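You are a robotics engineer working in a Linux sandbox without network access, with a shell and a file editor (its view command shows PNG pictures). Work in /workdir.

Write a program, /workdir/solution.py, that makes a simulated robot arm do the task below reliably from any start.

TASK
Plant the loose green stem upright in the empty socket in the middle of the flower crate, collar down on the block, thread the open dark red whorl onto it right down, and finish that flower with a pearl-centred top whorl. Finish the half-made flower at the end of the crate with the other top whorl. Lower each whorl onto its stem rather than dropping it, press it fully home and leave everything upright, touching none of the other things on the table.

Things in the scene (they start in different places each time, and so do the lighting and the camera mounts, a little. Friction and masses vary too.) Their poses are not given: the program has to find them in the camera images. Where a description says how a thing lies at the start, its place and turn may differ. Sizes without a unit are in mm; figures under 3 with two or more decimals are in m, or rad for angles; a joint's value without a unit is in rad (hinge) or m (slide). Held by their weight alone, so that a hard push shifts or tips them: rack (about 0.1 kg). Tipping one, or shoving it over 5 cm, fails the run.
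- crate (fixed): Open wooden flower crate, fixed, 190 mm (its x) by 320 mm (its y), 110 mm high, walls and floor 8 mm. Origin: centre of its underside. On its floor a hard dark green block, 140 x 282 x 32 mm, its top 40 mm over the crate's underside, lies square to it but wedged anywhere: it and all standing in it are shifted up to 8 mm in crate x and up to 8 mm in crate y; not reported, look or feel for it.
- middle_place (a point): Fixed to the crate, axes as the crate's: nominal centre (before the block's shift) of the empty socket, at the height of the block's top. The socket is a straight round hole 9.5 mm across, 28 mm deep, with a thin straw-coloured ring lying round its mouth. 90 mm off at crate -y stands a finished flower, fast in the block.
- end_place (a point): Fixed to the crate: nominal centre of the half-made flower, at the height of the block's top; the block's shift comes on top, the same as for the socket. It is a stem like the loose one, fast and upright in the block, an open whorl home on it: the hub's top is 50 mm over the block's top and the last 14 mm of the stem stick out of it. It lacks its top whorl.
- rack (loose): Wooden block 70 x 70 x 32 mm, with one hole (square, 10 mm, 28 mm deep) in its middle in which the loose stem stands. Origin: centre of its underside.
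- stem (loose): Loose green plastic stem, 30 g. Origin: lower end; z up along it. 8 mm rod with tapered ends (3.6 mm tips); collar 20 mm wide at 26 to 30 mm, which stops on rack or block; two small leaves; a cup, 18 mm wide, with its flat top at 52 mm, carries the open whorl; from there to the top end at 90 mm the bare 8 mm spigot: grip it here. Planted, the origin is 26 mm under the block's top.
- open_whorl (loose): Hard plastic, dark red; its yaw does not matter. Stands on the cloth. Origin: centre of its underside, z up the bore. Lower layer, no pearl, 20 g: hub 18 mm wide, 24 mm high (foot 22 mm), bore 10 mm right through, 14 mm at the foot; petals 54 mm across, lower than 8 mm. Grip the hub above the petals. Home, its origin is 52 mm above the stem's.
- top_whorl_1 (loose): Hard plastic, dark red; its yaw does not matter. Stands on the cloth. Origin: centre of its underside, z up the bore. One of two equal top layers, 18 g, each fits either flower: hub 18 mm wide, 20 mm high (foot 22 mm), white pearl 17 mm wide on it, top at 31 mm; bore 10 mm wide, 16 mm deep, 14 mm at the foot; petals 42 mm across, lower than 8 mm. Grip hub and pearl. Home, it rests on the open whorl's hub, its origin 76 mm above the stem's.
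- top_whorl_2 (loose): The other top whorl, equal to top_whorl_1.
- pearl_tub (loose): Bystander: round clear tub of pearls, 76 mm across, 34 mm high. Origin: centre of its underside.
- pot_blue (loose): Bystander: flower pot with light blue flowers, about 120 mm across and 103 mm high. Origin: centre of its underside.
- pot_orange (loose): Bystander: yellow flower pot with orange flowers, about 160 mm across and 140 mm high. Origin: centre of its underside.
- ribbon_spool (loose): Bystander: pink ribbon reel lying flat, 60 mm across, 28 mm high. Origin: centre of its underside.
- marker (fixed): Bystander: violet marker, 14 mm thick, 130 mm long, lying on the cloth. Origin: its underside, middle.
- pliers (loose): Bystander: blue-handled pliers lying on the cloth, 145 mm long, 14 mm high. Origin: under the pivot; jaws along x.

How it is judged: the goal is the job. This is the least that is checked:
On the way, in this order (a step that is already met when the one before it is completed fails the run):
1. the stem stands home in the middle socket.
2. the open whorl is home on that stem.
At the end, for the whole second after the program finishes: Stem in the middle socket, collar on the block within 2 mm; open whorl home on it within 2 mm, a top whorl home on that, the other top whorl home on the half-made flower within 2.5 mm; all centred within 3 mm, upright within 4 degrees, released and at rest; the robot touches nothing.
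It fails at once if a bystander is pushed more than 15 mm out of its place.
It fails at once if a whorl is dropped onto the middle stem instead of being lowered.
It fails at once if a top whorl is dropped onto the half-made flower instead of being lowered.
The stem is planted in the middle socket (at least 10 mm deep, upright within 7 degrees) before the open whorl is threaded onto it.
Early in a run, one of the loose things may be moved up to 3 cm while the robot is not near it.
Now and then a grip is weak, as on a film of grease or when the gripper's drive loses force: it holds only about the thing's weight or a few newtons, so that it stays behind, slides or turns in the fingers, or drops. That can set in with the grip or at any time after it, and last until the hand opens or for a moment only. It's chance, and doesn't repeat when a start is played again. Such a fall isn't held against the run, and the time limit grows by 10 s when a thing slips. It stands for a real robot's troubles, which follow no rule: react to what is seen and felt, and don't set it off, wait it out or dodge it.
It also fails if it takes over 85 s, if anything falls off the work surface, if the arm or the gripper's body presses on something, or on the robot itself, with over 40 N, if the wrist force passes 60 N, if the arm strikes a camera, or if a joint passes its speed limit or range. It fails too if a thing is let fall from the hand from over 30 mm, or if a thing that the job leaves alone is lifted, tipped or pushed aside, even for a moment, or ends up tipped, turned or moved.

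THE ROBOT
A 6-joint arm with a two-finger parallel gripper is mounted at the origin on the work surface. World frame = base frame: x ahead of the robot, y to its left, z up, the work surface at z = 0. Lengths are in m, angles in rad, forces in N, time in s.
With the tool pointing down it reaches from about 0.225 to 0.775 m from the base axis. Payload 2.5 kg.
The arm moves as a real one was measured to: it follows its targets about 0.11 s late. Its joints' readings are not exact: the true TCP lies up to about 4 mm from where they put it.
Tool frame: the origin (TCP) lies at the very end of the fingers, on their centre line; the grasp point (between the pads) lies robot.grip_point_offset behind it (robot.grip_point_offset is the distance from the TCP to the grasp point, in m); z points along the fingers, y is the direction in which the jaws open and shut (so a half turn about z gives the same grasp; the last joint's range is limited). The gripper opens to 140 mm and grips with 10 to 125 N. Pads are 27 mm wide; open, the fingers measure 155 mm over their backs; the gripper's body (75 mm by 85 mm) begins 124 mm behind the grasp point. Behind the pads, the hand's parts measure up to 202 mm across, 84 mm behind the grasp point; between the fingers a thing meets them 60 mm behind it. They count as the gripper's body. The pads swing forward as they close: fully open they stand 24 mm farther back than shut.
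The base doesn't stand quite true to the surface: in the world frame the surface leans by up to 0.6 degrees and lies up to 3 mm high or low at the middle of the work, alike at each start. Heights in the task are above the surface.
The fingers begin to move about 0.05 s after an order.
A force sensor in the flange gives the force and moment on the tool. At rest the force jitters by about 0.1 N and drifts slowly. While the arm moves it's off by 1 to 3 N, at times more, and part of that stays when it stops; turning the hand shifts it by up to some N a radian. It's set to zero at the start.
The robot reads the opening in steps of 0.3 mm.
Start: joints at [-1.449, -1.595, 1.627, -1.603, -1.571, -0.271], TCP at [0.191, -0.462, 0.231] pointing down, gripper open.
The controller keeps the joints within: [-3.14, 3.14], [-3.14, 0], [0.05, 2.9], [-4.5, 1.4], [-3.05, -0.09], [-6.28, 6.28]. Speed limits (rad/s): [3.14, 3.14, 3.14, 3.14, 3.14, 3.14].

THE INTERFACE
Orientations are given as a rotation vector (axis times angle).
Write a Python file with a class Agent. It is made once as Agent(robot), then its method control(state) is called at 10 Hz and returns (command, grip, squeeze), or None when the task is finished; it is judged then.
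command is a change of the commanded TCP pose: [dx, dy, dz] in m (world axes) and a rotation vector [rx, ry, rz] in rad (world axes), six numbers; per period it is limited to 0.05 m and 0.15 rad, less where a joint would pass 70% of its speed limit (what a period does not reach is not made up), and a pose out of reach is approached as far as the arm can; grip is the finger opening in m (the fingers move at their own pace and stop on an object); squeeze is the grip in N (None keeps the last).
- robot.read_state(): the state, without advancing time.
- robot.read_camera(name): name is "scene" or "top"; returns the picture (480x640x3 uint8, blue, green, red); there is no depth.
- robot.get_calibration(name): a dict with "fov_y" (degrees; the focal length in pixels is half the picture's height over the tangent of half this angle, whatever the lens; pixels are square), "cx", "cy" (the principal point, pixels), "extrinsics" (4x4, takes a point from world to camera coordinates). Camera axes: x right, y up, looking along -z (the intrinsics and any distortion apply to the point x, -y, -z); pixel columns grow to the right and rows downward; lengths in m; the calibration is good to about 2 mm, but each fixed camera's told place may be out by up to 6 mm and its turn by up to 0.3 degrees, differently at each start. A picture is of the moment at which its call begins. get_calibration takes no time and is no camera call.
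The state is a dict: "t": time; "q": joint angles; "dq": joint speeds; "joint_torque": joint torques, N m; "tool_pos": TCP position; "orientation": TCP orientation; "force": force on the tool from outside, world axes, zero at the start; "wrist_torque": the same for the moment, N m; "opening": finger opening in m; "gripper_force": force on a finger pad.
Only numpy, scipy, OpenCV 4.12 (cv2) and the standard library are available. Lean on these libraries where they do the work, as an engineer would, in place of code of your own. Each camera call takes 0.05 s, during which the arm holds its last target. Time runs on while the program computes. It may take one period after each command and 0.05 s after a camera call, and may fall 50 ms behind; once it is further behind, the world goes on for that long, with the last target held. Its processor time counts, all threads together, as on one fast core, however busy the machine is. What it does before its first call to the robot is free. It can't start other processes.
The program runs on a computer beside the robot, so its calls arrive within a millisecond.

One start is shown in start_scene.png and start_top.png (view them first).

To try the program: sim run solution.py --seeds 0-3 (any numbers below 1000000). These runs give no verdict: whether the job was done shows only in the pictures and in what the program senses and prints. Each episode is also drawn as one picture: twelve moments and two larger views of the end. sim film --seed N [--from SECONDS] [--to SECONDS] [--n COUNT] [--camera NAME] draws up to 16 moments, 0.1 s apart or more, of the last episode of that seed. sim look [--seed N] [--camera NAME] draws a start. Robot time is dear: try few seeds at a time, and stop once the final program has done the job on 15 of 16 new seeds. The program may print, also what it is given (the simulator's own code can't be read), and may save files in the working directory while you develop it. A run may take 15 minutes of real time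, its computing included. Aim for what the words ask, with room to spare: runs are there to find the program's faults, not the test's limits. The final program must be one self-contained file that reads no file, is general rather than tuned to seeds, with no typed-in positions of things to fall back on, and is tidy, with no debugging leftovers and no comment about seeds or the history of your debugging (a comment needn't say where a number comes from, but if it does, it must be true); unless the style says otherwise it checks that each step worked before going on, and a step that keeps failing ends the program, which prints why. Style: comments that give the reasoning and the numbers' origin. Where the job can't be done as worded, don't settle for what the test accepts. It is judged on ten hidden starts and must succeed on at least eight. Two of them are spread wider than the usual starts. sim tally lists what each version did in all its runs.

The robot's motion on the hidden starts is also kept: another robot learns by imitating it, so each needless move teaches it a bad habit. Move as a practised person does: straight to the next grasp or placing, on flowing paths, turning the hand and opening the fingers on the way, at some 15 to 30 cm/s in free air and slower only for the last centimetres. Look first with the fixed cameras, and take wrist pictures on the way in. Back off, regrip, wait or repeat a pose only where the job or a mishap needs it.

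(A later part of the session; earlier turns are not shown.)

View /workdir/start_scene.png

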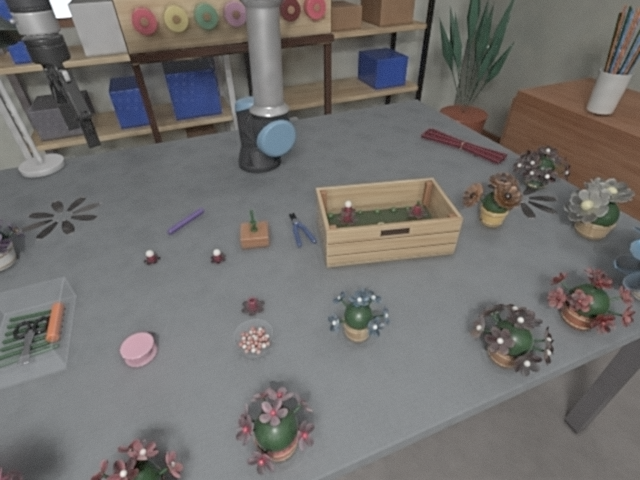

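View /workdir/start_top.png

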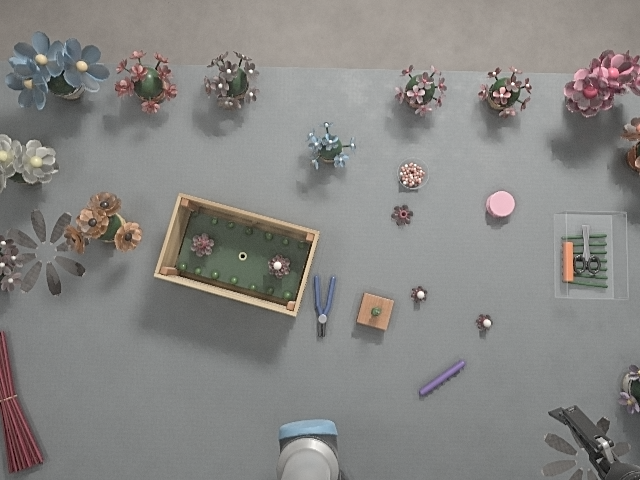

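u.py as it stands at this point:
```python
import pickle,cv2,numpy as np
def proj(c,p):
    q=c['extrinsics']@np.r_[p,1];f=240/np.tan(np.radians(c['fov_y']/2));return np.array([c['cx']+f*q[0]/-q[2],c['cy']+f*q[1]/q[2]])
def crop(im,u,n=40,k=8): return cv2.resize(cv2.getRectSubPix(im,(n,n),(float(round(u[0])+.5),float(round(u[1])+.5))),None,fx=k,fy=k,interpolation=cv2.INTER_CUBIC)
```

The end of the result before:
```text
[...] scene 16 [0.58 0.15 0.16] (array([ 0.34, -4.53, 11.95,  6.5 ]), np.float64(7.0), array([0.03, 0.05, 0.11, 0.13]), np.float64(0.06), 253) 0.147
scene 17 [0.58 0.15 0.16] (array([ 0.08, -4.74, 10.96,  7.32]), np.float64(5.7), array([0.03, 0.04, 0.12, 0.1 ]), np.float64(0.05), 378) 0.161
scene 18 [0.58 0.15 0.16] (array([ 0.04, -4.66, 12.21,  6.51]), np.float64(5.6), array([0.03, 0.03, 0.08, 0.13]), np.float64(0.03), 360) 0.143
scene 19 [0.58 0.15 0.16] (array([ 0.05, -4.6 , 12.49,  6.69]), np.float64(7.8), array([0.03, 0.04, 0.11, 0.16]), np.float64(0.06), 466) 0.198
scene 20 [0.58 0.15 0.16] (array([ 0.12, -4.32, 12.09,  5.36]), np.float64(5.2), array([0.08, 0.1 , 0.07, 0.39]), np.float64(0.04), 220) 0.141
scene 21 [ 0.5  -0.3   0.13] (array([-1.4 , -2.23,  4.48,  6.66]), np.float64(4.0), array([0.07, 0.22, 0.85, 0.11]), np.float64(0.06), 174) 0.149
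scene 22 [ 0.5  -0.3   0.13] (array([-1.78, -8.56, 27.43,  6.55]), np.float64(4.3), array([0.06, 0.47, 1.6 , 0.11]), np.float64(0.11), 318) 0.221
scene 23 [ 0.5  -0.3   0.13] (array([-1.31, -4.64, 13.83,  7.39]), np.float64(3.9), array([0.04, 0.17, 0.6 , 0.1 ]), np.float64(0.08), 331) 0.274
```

```bash
cd /workdir; cat > p2.py <<'E'
import numpy as np, pickle, cv2, time
from scipy.spatial.transform import Rotation as Rot
def ori(yaw,tilt=0):
    y=np.array([np.cos(yaw),np.sin(yaw),0]); z=np.array([0,0,-1.]); x=np.cross(y,z)
    return Rot.from_matrix(np.c_[x,y,z])*Rot.from_rotvec([0,tilt,0])
class Agent:
    def __init__(s,r):
        s.r=r; s.log=[]; st=r.read_state(); s.p=st['tool_pos'].copy(); s.R=Rot.from_rotvec(st['orientation']); s.g=0.14
        s.cal={c:r.get_calibration(c) for c in('top','scene')}
        s.gen=s.run(); s.tr=[]
    def snap(s):
        d={}
        for c in('top','scene'):
            st=s.r.read_state(); d[c]=(st,s.r.read_camera(c))
        s.log.append(d)
    def go(s,p,R,g,T,snap=False):
        p0=s.p.copy();R0=s.R;w=(R*R0.inv()).as_rotvec();n=int(T*10)
        for i in range(1,n+1):
            u=i/n;u=u*u*(3-2*u)
            pn=p0+(np.array(p)-p0)*u;Rn=Rot.from_rotvec(w*u)*R0
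            c=np.r_[pn-s.p,(Rn*s.R.inv()).as_rotvec()];s.p=pn;s.R=Rn
            yield c,g,40
            if snap and i%3==0: s.snap()
        for i in range(3): yield np.zeros(6),g,40
    def touch(s,g):
        f0=s.st['force'].copy()
        while 1:
            f=s.st['force']-f0
            if f[2]>1: print('cmd',round(s.p[2]*1e3,2),'act',round(s.st['tool_pos'][2]*1e3,2),f.round(1))
            if f[2]>12 or s.p[2]<-.015: break
            s.p=s.p-[0,0,.0005]; yield [0,0,-.0005,0,0,0],g,40
        for i in range(3):
            yield np.zeros(6),g,40
            print(' hold',round(s.p[2]*1e3,2),'act',(s.st['tool_pos']*1e3).round(2),(s.st['force']-f0).round(1))
    def run(s):
        s.snap()
        D=np.radians
        yield from s.go([.42,-.38,.09],ori(D(-90),D(0)),.03,2,True)
        for p in ([.42,-.38],[.33,.3]):
            yield from s.go(p+[.006],ori(D(-90)),.03,1)
            s.snap()
            yield from s.touch(.03)
            yield from s.go(p+[.2],ori(D(-90)),.03,1)
            if p[1]<0:
                yield from s.go([.55,-.2,.14],ori(D(-90),D(25)),.03,1.5,True)
                yield from s.go([.55,.15,.15],ori(D(-90),D(25)),.03,2,True)
                yield from s.go([.33,.3,.2],ori(D(-90)),.03,1.5)
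        pickle.dump((s.cal,s.log,s.tr),open('d/p2_%d.pkl'%(time.time()%1e5),'wb'))
    def control(s,st):
        s.st=st;s.tr.append((st,s.p.copy()))
        return next(s.gen,None)
E
sim run p2.py --seeds 0-2; ls d
python3 -c "
import cv2,numpy as np
im=[cv2.imread(f'L/top_{i}.png')[110:400,100:580] for i in range(12,40)]
cv2.imwrite('m.png',np.vstack([np.hstack(im[i:i+4]) for i in range(0,28,4)]))"
```

View /workdir/m.png

```text
seed 0: ran (19.6 s)
  peaks (forces smoothed over 0.04 s; joint_speed as a share of its limit): {'wrist_N': 29.34, 'joint_speed': 0.27}
  printed:
    cmd 4.0 act 4.63 [-0.1  0.   2.3]
    cmd 3.5 act 4.29 [-0.3  0.5  5. ]
    cmd 3.0 act 3.98 [-0.9  1.   8. ]
    cmd 2.5 act 3.67 [-1.2  1.3 10.6]
    cmd 2.0 act 3.37 [-1.6  1.6 13.6]
     hold 2.0 act [ 420.53 -380.53    3.15] [-1.   2.1 15.2]
     hold 2.0 act [ 420.56 -380.56    3.11] [-1.3  2.1 15. ]
     hold 2.0 act [ 420.57 -380.55    3.09] [-1.3  1.8 14.8]
    cmd -1.0 act -0.37 [-3.1 -1.3  8.8]
    cmd -1.5 act -0.56 [-7.8 -3.3 19.6]
     hold -1.5 act [330.2  300.1   -0.66] [-10.4  -4.8  26.5]
     hold -1.5 act [330.2  300.11  -0.67] [-10.6  -4.8  26.6]
     hold -1.5 act [330.2  300.12  -0.67] [-10.8  -5.1  26.7]
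seed 1: stopped at 3.78 s: the force at the wrist passed 60 N (3.78 s)
  peaks (forces smoothed over 0.04 s; joint_speed as a share of its limit): {'wrist_N': 61.14, 'joint_speed': 0.16}
seed 2: ran (20.0 s)
  peaks (forces smoothed over 0.04 s; joint_speed as a share of its limit): {'wrist_N': 29.33, 'joint_speed': 0.27}
  printed:
    cmd 0.5 act 1.06 [-1.8  1.8  4.5]
    cmd 0.0 act 0.91 [-3.9  4.9 12.3]
     hold 0.0 act [ 420.08 -380.15    0.83] [-5.3  6.2 17. ]
     hold 0.0 act [ 420.09 -380.16    0.83] [-5.4  6.3 17. ]
     hold 0.0 act [ 420.09 -380.16    0.84] [-5.6  6.7 16.9]
    cmd -1.0 act -0.36 [-3.  -2.6  7.9]
    cmd -1.5 act -0.56 [-7.6 -4.2 19.1]
     hold -1.5 act [330.2  300.1   -0.66] [-10.4  -5.8  25.8]
     hold -1.5 act [330.21 300.12  -0.66] [-11.   -5.9  26.1]
     hold -1.5 act [330.2  300.12  -0.67] [-11.1  -6.   26. ]
seed 0 drawn, picture: /workdir/pics/film_6_0.png
seed 1 drawn, picture: /workdir/pics/film_6_1.png
seed 2 drawn, picture: /workdir/pics/film_6_2.png
3 run
p1.pkl
p2_18797.pkl
p2_18832.pkl
```

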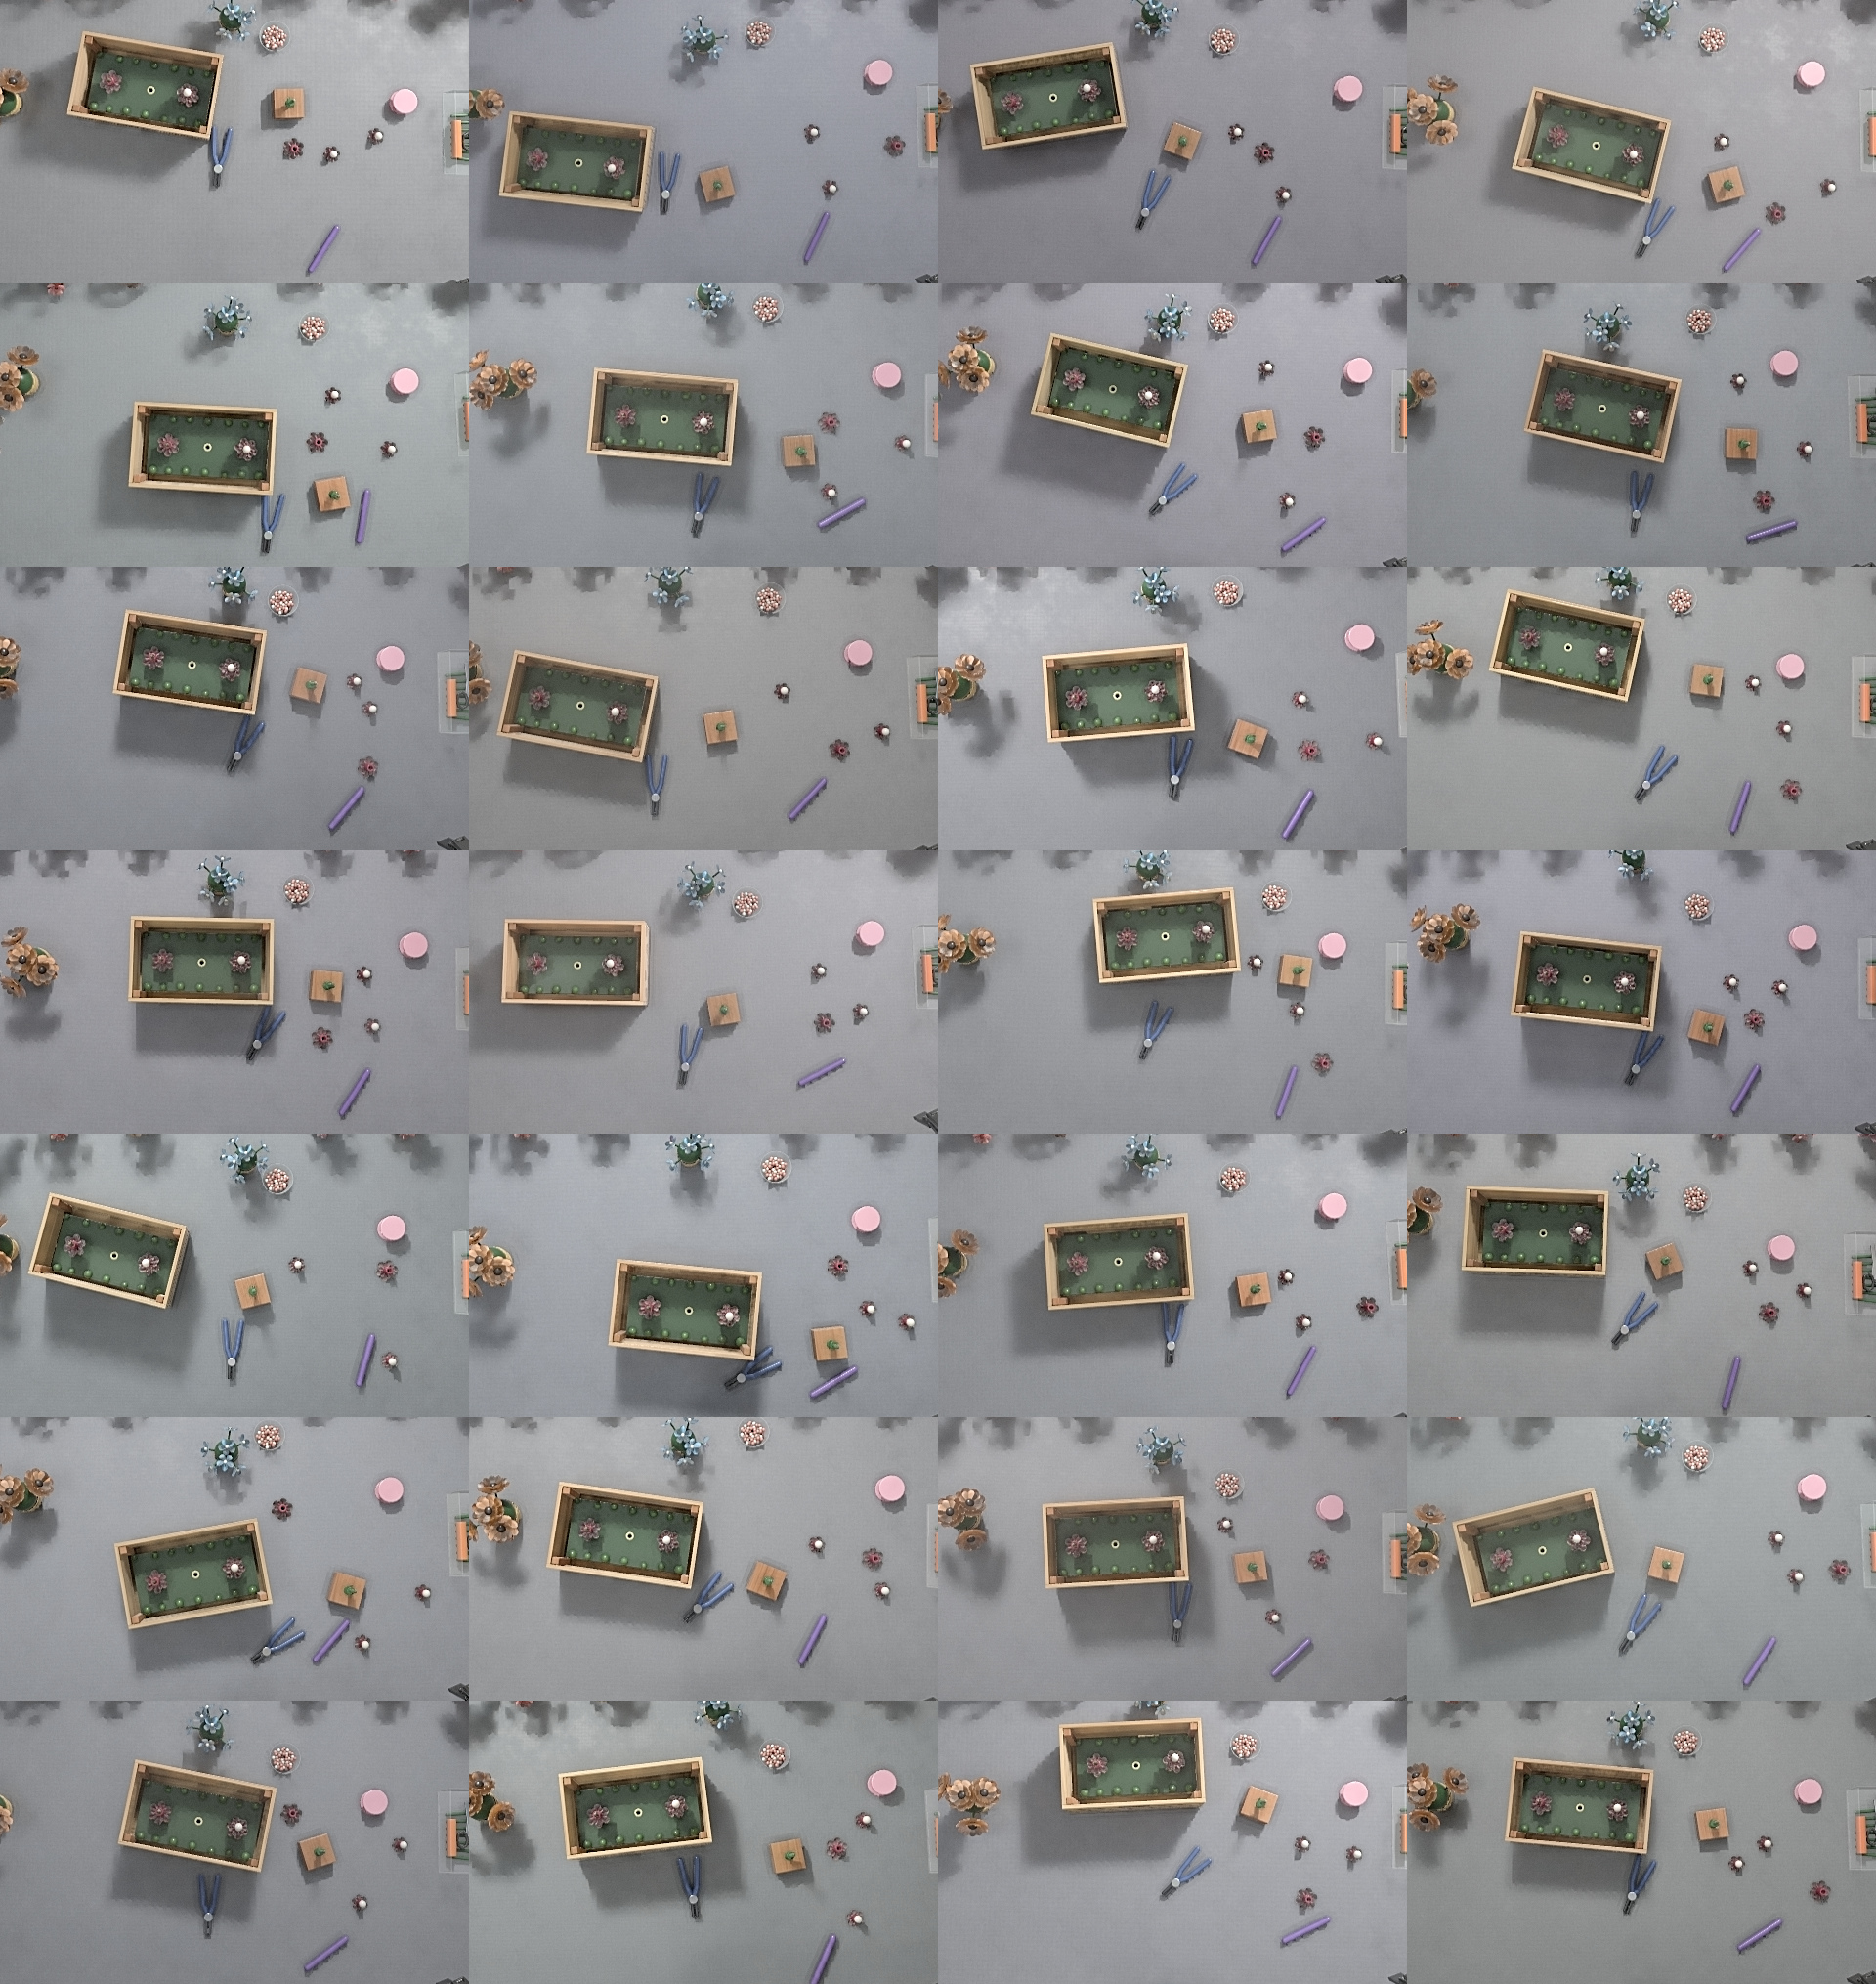

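```bash
cd /workdir; cat > f.py <<'E'
from u import *
T=[]
for i in (0,6,25,21,38,30):
    im=cv2.imread(f'L/top_{i}.png').astype('f4');n=im/np.median(im[120:400:4,100:540:4].reshape(-1,3),0)
    b,g,r=n.transpose(2,0,1);m=n.mean(2)+.15
    red=(r-g)/m-2*np.maximum(g-b,0)/m
    green=(g-np.maximum(r,b))/m
    wood=np.minimum(r-g,g-b)/m
    f=np.clip(np.dstack([wood*4,green*4,red*2.5]),0,1)*255
    T.append(np.hstack([im[110:360,60:580],f[110:360,60:580],np.dstack([n.min(2)*140]*3)[110:360,60:580]]))
cv2.imwrite('m.png',np.vstack(T))
E
python3 f.py
```

View /workdir/m.png

```text
[ WARN:0@0.556] global loadsave.cpp:1063 imwrite_ Unsupported depth image for selected encoder is fallbacked to CV_8U.
```

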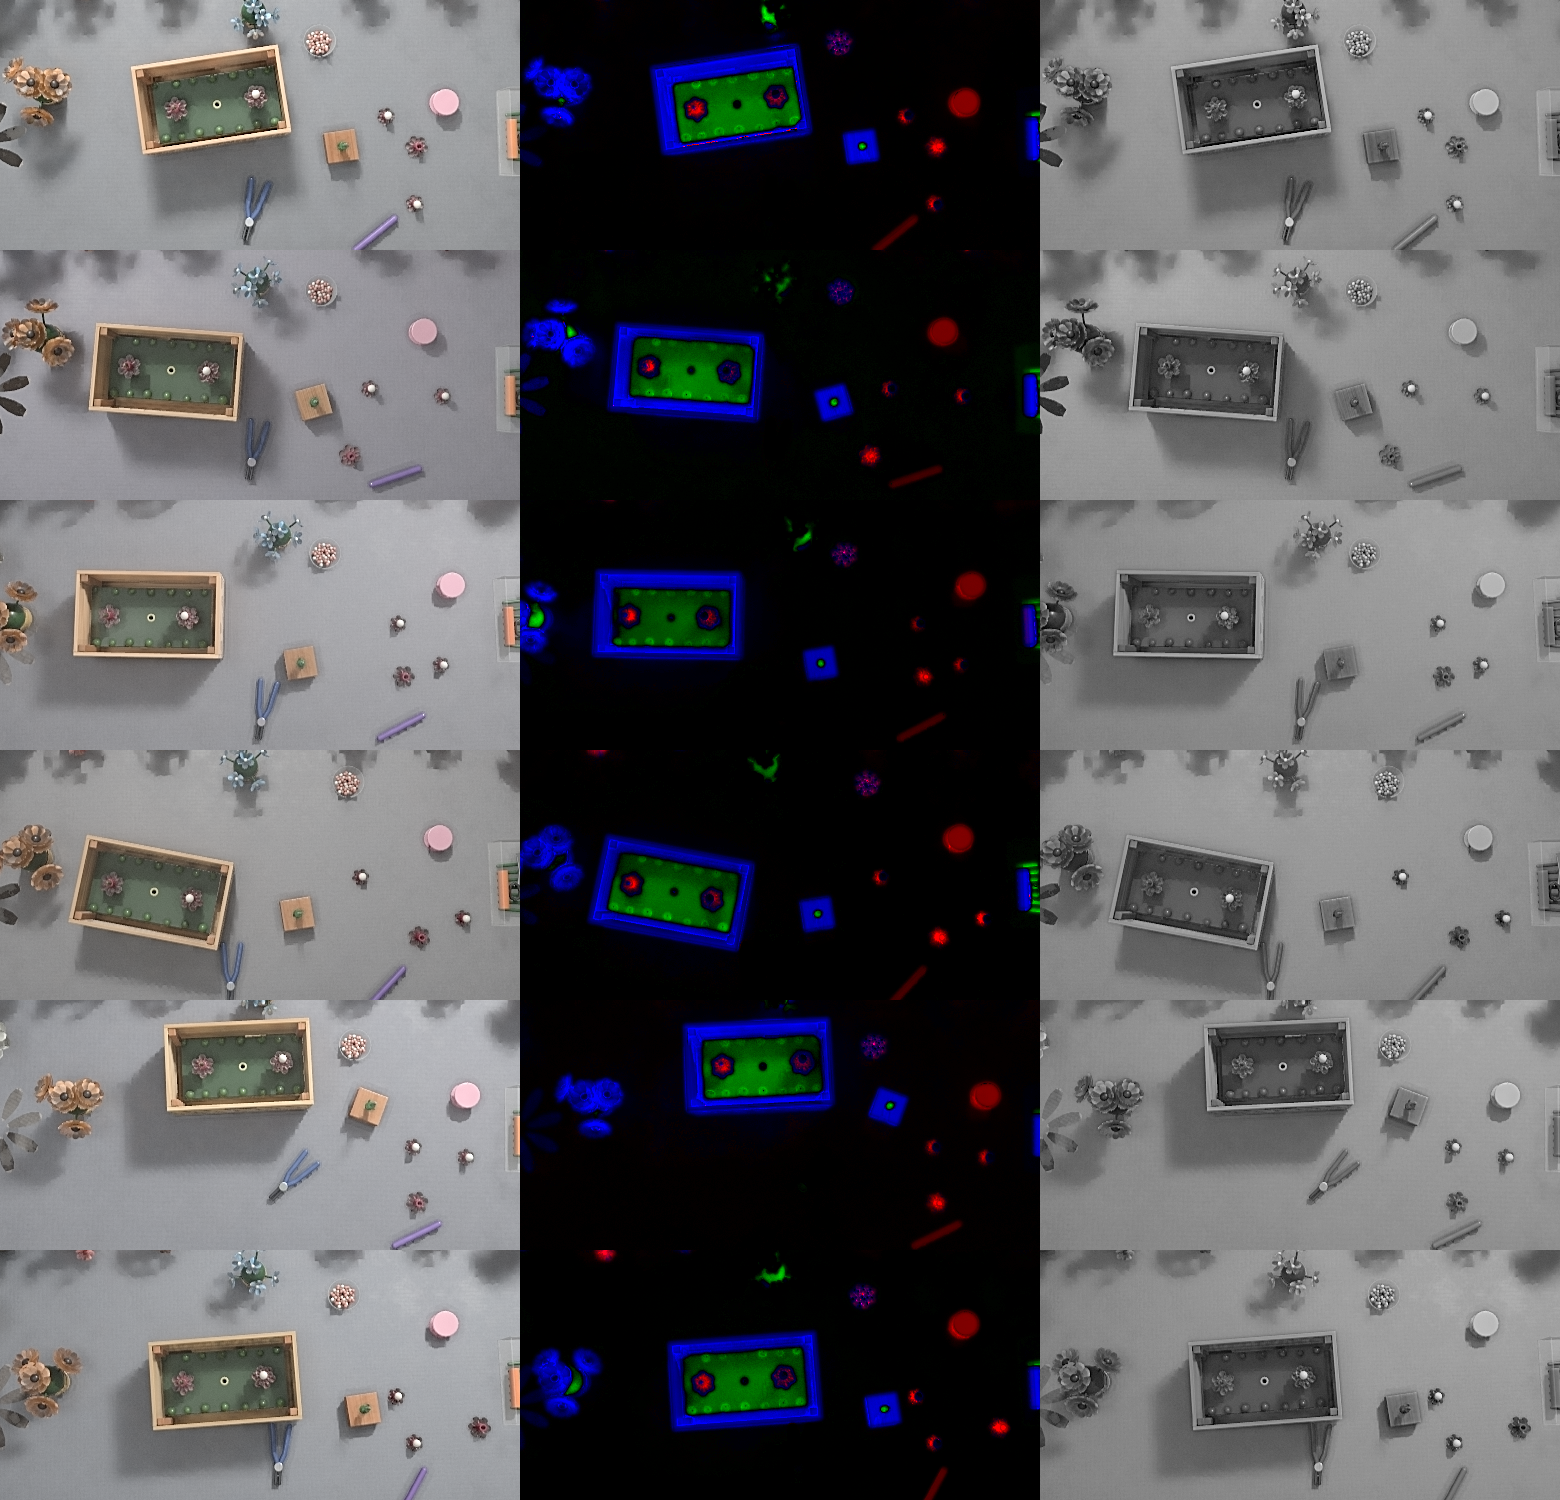

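```bash
cd /workdir; cat > a_vision.py <<'E'
"""Assemble two flowers in a crate with a six-joint arm and two fixed cameras.

The socket catches the stem's tip within 3 mm, but the cameras' told poses and the arm's
readings together are out by up to a centimetre. So the fingertips are measured in both
cameras while the hand travels, and the cameras are re-fitted to the arm's own coordinates.
Things are kept as pixel positions and turned into places with the latest fit. The last
millimetres are done by feel. Lengths are in m; dimensions of things are the task's.
"""
import itertools
from functools import cached_property

import cv2
import numpy as np
from scipy.optimize import least_squares
from scipy.spatial.transform import Rotation
from scipy.special import ndtr

cv2.setNumThreads(1)  # all threads are charged to the program's time

UP = np.array([0.0, 0.0, 1.0])

# Heights above the work surface, from the task's dimensions.
BLOCK_TOP = 0.040
CRATE_TOP = 0.110
CRATE_HALF = np.array([0.095, 0.160])
RACK_TOP = 0.032
STEM_IN_RACK = RACK_TOP - 0.026     # the stem's origin, collar on the rack
STEM_HOME = BLOCK_TOP - 0.026
STEM_LENGTH = 0.090
OPEN_HOME = STEM_HOME + 0.052
TOP_HOME = STEM_HOME + 0.076
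PEARL_CENTRE = 0.0225               # over a top whorl's origin: top at 31, radius 8.5
FLOWER_PITCH = 0.090                # socket to finished flower

# Fingertip plates as the cameras see them (fitted to pictures of the hand).
FINGER_HALF_WIDTH = 0.0125
FINGER_THICKNESS = 0.0065


class Failure(Exception):
    """A step has kept failing; the text says why."""


# ---------------------------------------------------------------- shapes

def box(xs, ys, zs):
    return np.array(list(itertools.product(xs, ys, zs)))


def turned(*profile):
    """Points on a convex solid of revolution about z, given as (radius, z) pairs."""
    a = np.linspace(0, 2 * np.pi, 16, endpoint=False)
    return np.vstack([np.c_[r * np.cos(a), r * np.sin(a), np.full(16, z)] for r, z in profile])


# Each model is a list of convex parts, nearest to a camera above first.
# The petal discs are drawn smaller than the petal tips, as there are gaps between the petals.
PEARL = turned(*[(0.0085 * np.cos(a), PEARL_CENTRE + 0.0085 * np.sin(a))
                 for a in np.linspace(-0.3, 1.45, 7)])
TOP_WHORL = [PEARL, turned((0.009, 0.004), (0.009, 0.020)), turned((0.019, 0.004))]
OPEN_WHORL = [turned((0.005, 0.024)), turned((0.009, 0.024)),
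              turned((0.009, 0.004), (0.009, 0.024)), turned((0.024, 0.004))]
HALF_FLOWER = [turned((0.004, 0.024), (0.004, 0.032), (0.0018, 0.038))] + OPEN_WHORL[1:]
SOCKET = [turned((0.00475, 0.0)), turned((0.009, 0.0))]
STEM = [turned((0.004, 0.052), (0.004, 0.084), (0.0018, 0.090)),
        turned((0.004, 0.044), (0.009, 0.050), (0.009, 0.052)),
        turned((0.004, 0.030), (0.004, 0.044)),
        turned((0.010, 0.026), (0.010, 0.030))]


def finger_setback(opening):
    """How far the tips stand behind the TCP: a 100 mm swinging link, 24 mm when fully open."""
    return 0.1 * (np.sqrt(1 - 0.05 ** 2) - np.sqrt(1 - (opening / 0.2 - 0.05) ** 2))


# ---------------------------------------------------------------- pictures

class Camera:
    """Pinhole camera: the told pose plus a small fitted turn and shift."""

    def __init__(self, calibration, blur):
        self.focal = 240 / np.tan(np.radians(calibration["fov_y"]) / 2)
        self.centre = np.array([calibration["cx"], calibration["cy"]])
        pose = np.linalg.inv(calibration["extrinsics"])
        self.told_axes = pose[:3, :3] * [1, -1, -1]  # x right, y down, z ahead
        self.told_eye = pose[:3, 3]
        self.blur = blur  # width of an edge in its pictures, pixels
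        self.correct(np.zeros(6))

    def correct(self, turn_and_shift):
        self.axes = cv2.Rodrigues(turn_and_shift[:3])[0] @ self.told_axes
        self.eye = self.told_eye + turn_and_shift[3:]

    def project(self, points):
        p = (points - self.eye) @ self.axes
        return self.centre + self.focal * p[..., :2] / p[..., 2:]

    def ray(self, pixels):
        d = (pixels - self.centre) / self.focal
        return d @ self.axes[:, :2].T + self.axes[:, 2]

    def at_height(self, pixels, z):
        ray = self.ray(pixels)
        return self.eye + ray * ((z - self.eye[2]) / ray[..., 2])[..., None]


class Picture:
    """One picture, scaled so that the cloth is (1, 1, 1) under any light, and its colour maps."""

    def __init__(self, camera, raw):
        self.camera = camera
        cloth = np.median(raw[120:400:6, 100:540:6].reshape(-1, 3), axis=0)
        self.bgr = cv2.transform(raw.astype(np.float32), np.diag(1 / cloth))
        self.b, self.g, self.r = cv2.split(self.bgr)
        self.grey = (self.b + self.g + self.r) / 3
        self.level = self.grey + 0.15  # keeps the noise of dark pixels out of the colour ratios

    @cached_property
    def wood(self):
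        return np.minimum(self.r - self.g, self.g - self.b) / self.level

    @cached_property
    def green(self):
        return (self.g - np.maximum(self.r, self.b)) / self.level

    @cached_property
    def red(self):
        """Dark red only: wood is too yellow, the marker too blue, the reel too light."""
        yellow = np.maximum(self.g - self.b, 0)
        violet = np.maximum(self.b - self.r, 0)
        return np.maximum(self.r - self.g - 2 * yellow - 2 * violet, 0) / self.level * (self.g < 0.95)

    @cached_property
    def white(self):
        return np.minimum(np.minimum(self.b, self.g), self.r)


class Outline:
    """Convex outline of projected points."""

    def __init__(self, pixels):
        self.corners = pixels[cv2.convexHull(pixels.astype(np.float32), returnPoints=False)[:, 0]]
        edges = np.roll(self.corners, -1, axis=0) - self.corners
        self.normals = edges[:, ::-1] * [1, -1] / np.linalg.norm(edges, axis=1, keepdims=True)
        self.offsets = (self.corners * self.normals).sum(axis=1)

    def distance(self, pixels):
        """Positive outside."""
        return (pixels @ self.normals.T - self.offsets).max(axis=1)


def pixels_near(outlines, margin, border=12):
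    """Whole pixels within a margin of the outlines, keeping off the picture's border."""
    corners = np.vstack([o.corners for o in outlines])
    low = np.maximum(corners.min(axis=0) - margin, border).astype(int)
    high = np.minimum(corners.max(axis=0) + margin + 1, [640 - border, 480 - border]).astype(int)
    high = np.maximum(high, low)
    grid = np.mgrid[low[0]:high[0], low[1]:high[1]].reshape(2, -1).T
    return grid[np.min([o.distance(grid) for o in outlines], axis=0) < margin]


def align(image, outlines, pixels, blur, reach, backdrop=None):
    """Find the pixel shift that lays flat-coloured outlines best over an image.

    The colours are unknown and solved for at every shift, so the light does not matter.
    Behind the outlines lies a plain colour, or the backdrop image. Returns the shift, its
    covariance, and the share of the image's departure from the backdrop left unexplained.
    """
    image = np.atleast_3d(image)

    def layers(at):
        clear, columns = np.ones(len(at)), []
        for outline in outlines:
            cover = ndtr(-outline.distance(at) / blur)
            columns.append(cover * clear)
            clear = clear * (1 - cover)
        return np.array(columns).T, clear

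    def unexplained(values, behind):
        """Squared remainder of values (shift, channel, pixel) after a multiple of behind."""
        along = np.einsum("scp,sp->sc", values, behind)
        return (values ** 2).sum(axis=(1, 2)) - (along ** 2).sum(axis=1) / (behind ** 2).sum(axis=1)

    # Whole-pixel search.
    shifts = np.mgrid[-reach:reach + 1, -reach:reach + 1].reshape(2, -1).T
    cols, rows = (pixels + shifts[:, None]).transpose(2, 0, 1)
    values = image[rows, cols].transpose(0, 2, 1).astype(float)
    behind = np.ones(cols.shape) if backdrop is None else backdrop[rows, cols].astype(float)
    parts, clear = layers(pixels)
    basis = np.linalg.qr(parts)[0]
    seen_behind = behind * clear
    total = unexplained(values, behind) + 1e-9
    left = unexplained(values - values @ basis @ basis.T, seen_behind - seen_behind @ basis @ basis.T)
    best = np.argmin(left / total)

    # Sub-pixel refinement.
    def residual(nudge):
        parts, clear = layers(pixels - nudge)
        design = np.c_[parts, clear * behind[best]]
        normal = design.T @ design + 1e-4 * np.eye(design.shape[1])
        return (values[best].T - design @ np.linalg.solve(normal, design.T @ values[best].T)).ravel()

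    fit = least_squares(residual, np.zeros(2), method="lm", xtol=1e-2, ftol=1e-3, max_nfev=24)
    covariance = np.linalg.inv(fit.jac.T @ fit.jac + 1e-9 * np.eye(2)) * np.mean(fit.fun ** 2)
    misfit = 2 * fit.cost / total[best] if np.abs(fit.x).max() < 1.5 else 1.0
    return shifts[best] + fit.x, covariance, misfit


def fit_model(picture, model, origin, reach, image=None, margin=2):
    """Pixel of the origin of an upright model that stands near origin, and the misfit."""
    camera = picture.camera
    outlines = [Outline(camera.project(part + origin)) for part in model]
    pixels = pixels_near(outlines, margin)
    if len(pixels) < 30:
        return camera.project(origin), 1.0
    shift, _, misfit = align(picture.bgr if image is None else image, outlines, pixels, camera.blur, reach)
    return camera.project(origin) + shift, misfit


def fit_fingers(picture, backdrop, state, reach, held=()):
    """Pixel of the TCP and its covariance, or None where the fingertips are hidden or faint."""
    camera, tcp = picture.camera, state["tool_pos"]
    axes = Rotation.from_rotvec(state["orientation"]).as_matrix()
    tip = tcp - axes[:, 2] * finger_setback(state["opening"])
    inner = state["opening"] / 2
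    near_side = 1 if (camera.eye - tcp) @ axes[:, 1] > 0 else -1

    def plate(side, half_width, depths, zs):
        corners = box((-half_width, half_width), [side * (inner + d) for d in depths], zs)
        return Outline(camera.project(tip + corners @ axes.T))

    # Only the last 24 mm of each finger are used: from 33 mm on, the linkage thickens it.
    sides, whole = (near_side, -near_side), (0, FINGER_THICKNESS)
    pixels = pixels_near([plate(s, FINGER_HALF_WIDTH, whole, (-0.024, 0)) for s in sides], 3)
    hidden = [plate(s, 0.018, (0, 0.016), (-0.060, -0.033)) for s in sides]
    hidden += [plate(s, 0.020, (0, 0.035), (-0.140, -0.055)) for s in sides]
    hidden += [Outline(camera.project(part)) for part in held]
    pixels = pixels[np.min([o.distance(pixels) for o in hidden], axis=0) > 1]
    if len(pixels) < 90:
        return None
    outlines = []
    for side in sides:  # the broad face that shows is lit differently from the narrow one
        face = FINGER_THICKNESS if side == near_side else 0
        outlines += [plate(side, FINGER_HALF_WIDTH, (face,), (-0.06, 0)),
                     plate(side, FINGER_HALF_WIDTH, whole, (-0.06, 0))]
    shift, covariance, misfit = align(picture.grey, outlines, pixels, camera.blur, reach, backdrop.grey)
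    if misfit > 0.3:
        return None
    return camera.project(tcp) + shift, covariance, misfit


def peaks(score, floor):
    """Pixels of the local maxima above a floor, best first."""
    rows, cols = np.nonzero((score >= cv2.dilate(score, np.ones((11, 11), np.uint8))) & (score > floor))
    return np.c_[cols, rows][np.argsort(-score[rows, cols])]


def smooth(image, sigma):
    return cv2.GaussianBlur(image, (0, 0), sigma)


def around(image, pixel, inner, outer):
    """Values in a ring about a pixel."""
    offsets = np.mgrid[-outer:outer + 1, -outer:outer + 1].reshape(2, -1).T
    radius = np.hypot(*offsets.T)
    at = np.clip(offsets[(radius >= inner) & (radius <= outer)] + np.round(pixel).astype(int), 0, [639, 479])
    return image[at[:, 1], at[:, 0]]
E
cat > t1.py <<'E'
from a_vision import *
import pickle,time
np.set_printoptions(precision=2,suppress=True,linewidth=200)
cal,_,_=pickle.load(open('d/p1.pkl','rb'))
cam=Camera(cal['top'],.55)
from collections import defaultdict
for i in range(0,40,3):
    p=Picture(cam,cv2.imread(f'L/top_{i}.png'))
    ok=lambda u:(lambda w:.22<np.hypot(*w[:2])<.8 and w[0]>.1)(cam.at_height(u,0.02))
    s=smooth(p.white,2)-smooth(p.white,5)
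    print(i,'pearls')
    for u in [u for u in peaks(s,.1) if ok(u)][:7]:
        _,m=fit_model(p,TOP_WHORL,cam.at_height(u,PEARL_CENTRE)-UP*PEARL_CENTRE,1)
        print('   ',u,round(float(s[u[1],u[0]]),2),np.array([around(p.white,u,0,2).min(),around(p.red,u,4,8).mean(),around(p.grey,u,5,7).mean(),m]))
    s=smooth(p.red,3)
    print(' red')
    for u in [u for u in peaks(s,.05) if ok(u)][:7]:
        _,m=fit_model(p,OPEN_WHORL,cam.at_height(u,.012)-UP*.012,3)
        print('   ',u,round(float(s[u[1],u[0]]),2),np.array([m,smooth(p.white,1.5)[u[1]-5:u[1]+6,u[0]-5:u[0]+6].max()]))
E
python3 t1.py
```

```text
0 pearls
    [315 203] 0.57 [1.36 0.07 0.64 0.32]
    [477 313] 0.43 [1.46 0.09 0.7  0.29]
    [447 224] 0.43 [1.52 0.09 0.69 0.25]
    [309 332] 0.41 [1.36 0.   0.66 0.31]
    [616 430] 0.4 [1.21 0.   0.72 0.4 ]
    [319 244] 0.32 [0.83 0.   0.74 0.82]
    [260 253] 0.29 [0.85 0.01 0.72 0.84]
 red
Traceback (most recent call last):
  File "/workdir/t1.py", line 19, in <module>
    print('   ',u,round(float(s[u[1],u[0]]),2),np.array([m,smooth(p.white,1.5)[u[1]-5:u[1]+6,u[0]-5:u[0]+6].max()]))
                                                           ~~~~~~~~~~~~~~~~~~~~~~~~~~~~~~~~~~~~~~~~~~~~~~~~~~~~^^
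ValueError: zero-size array to reduction operation maximum which has no identity
```

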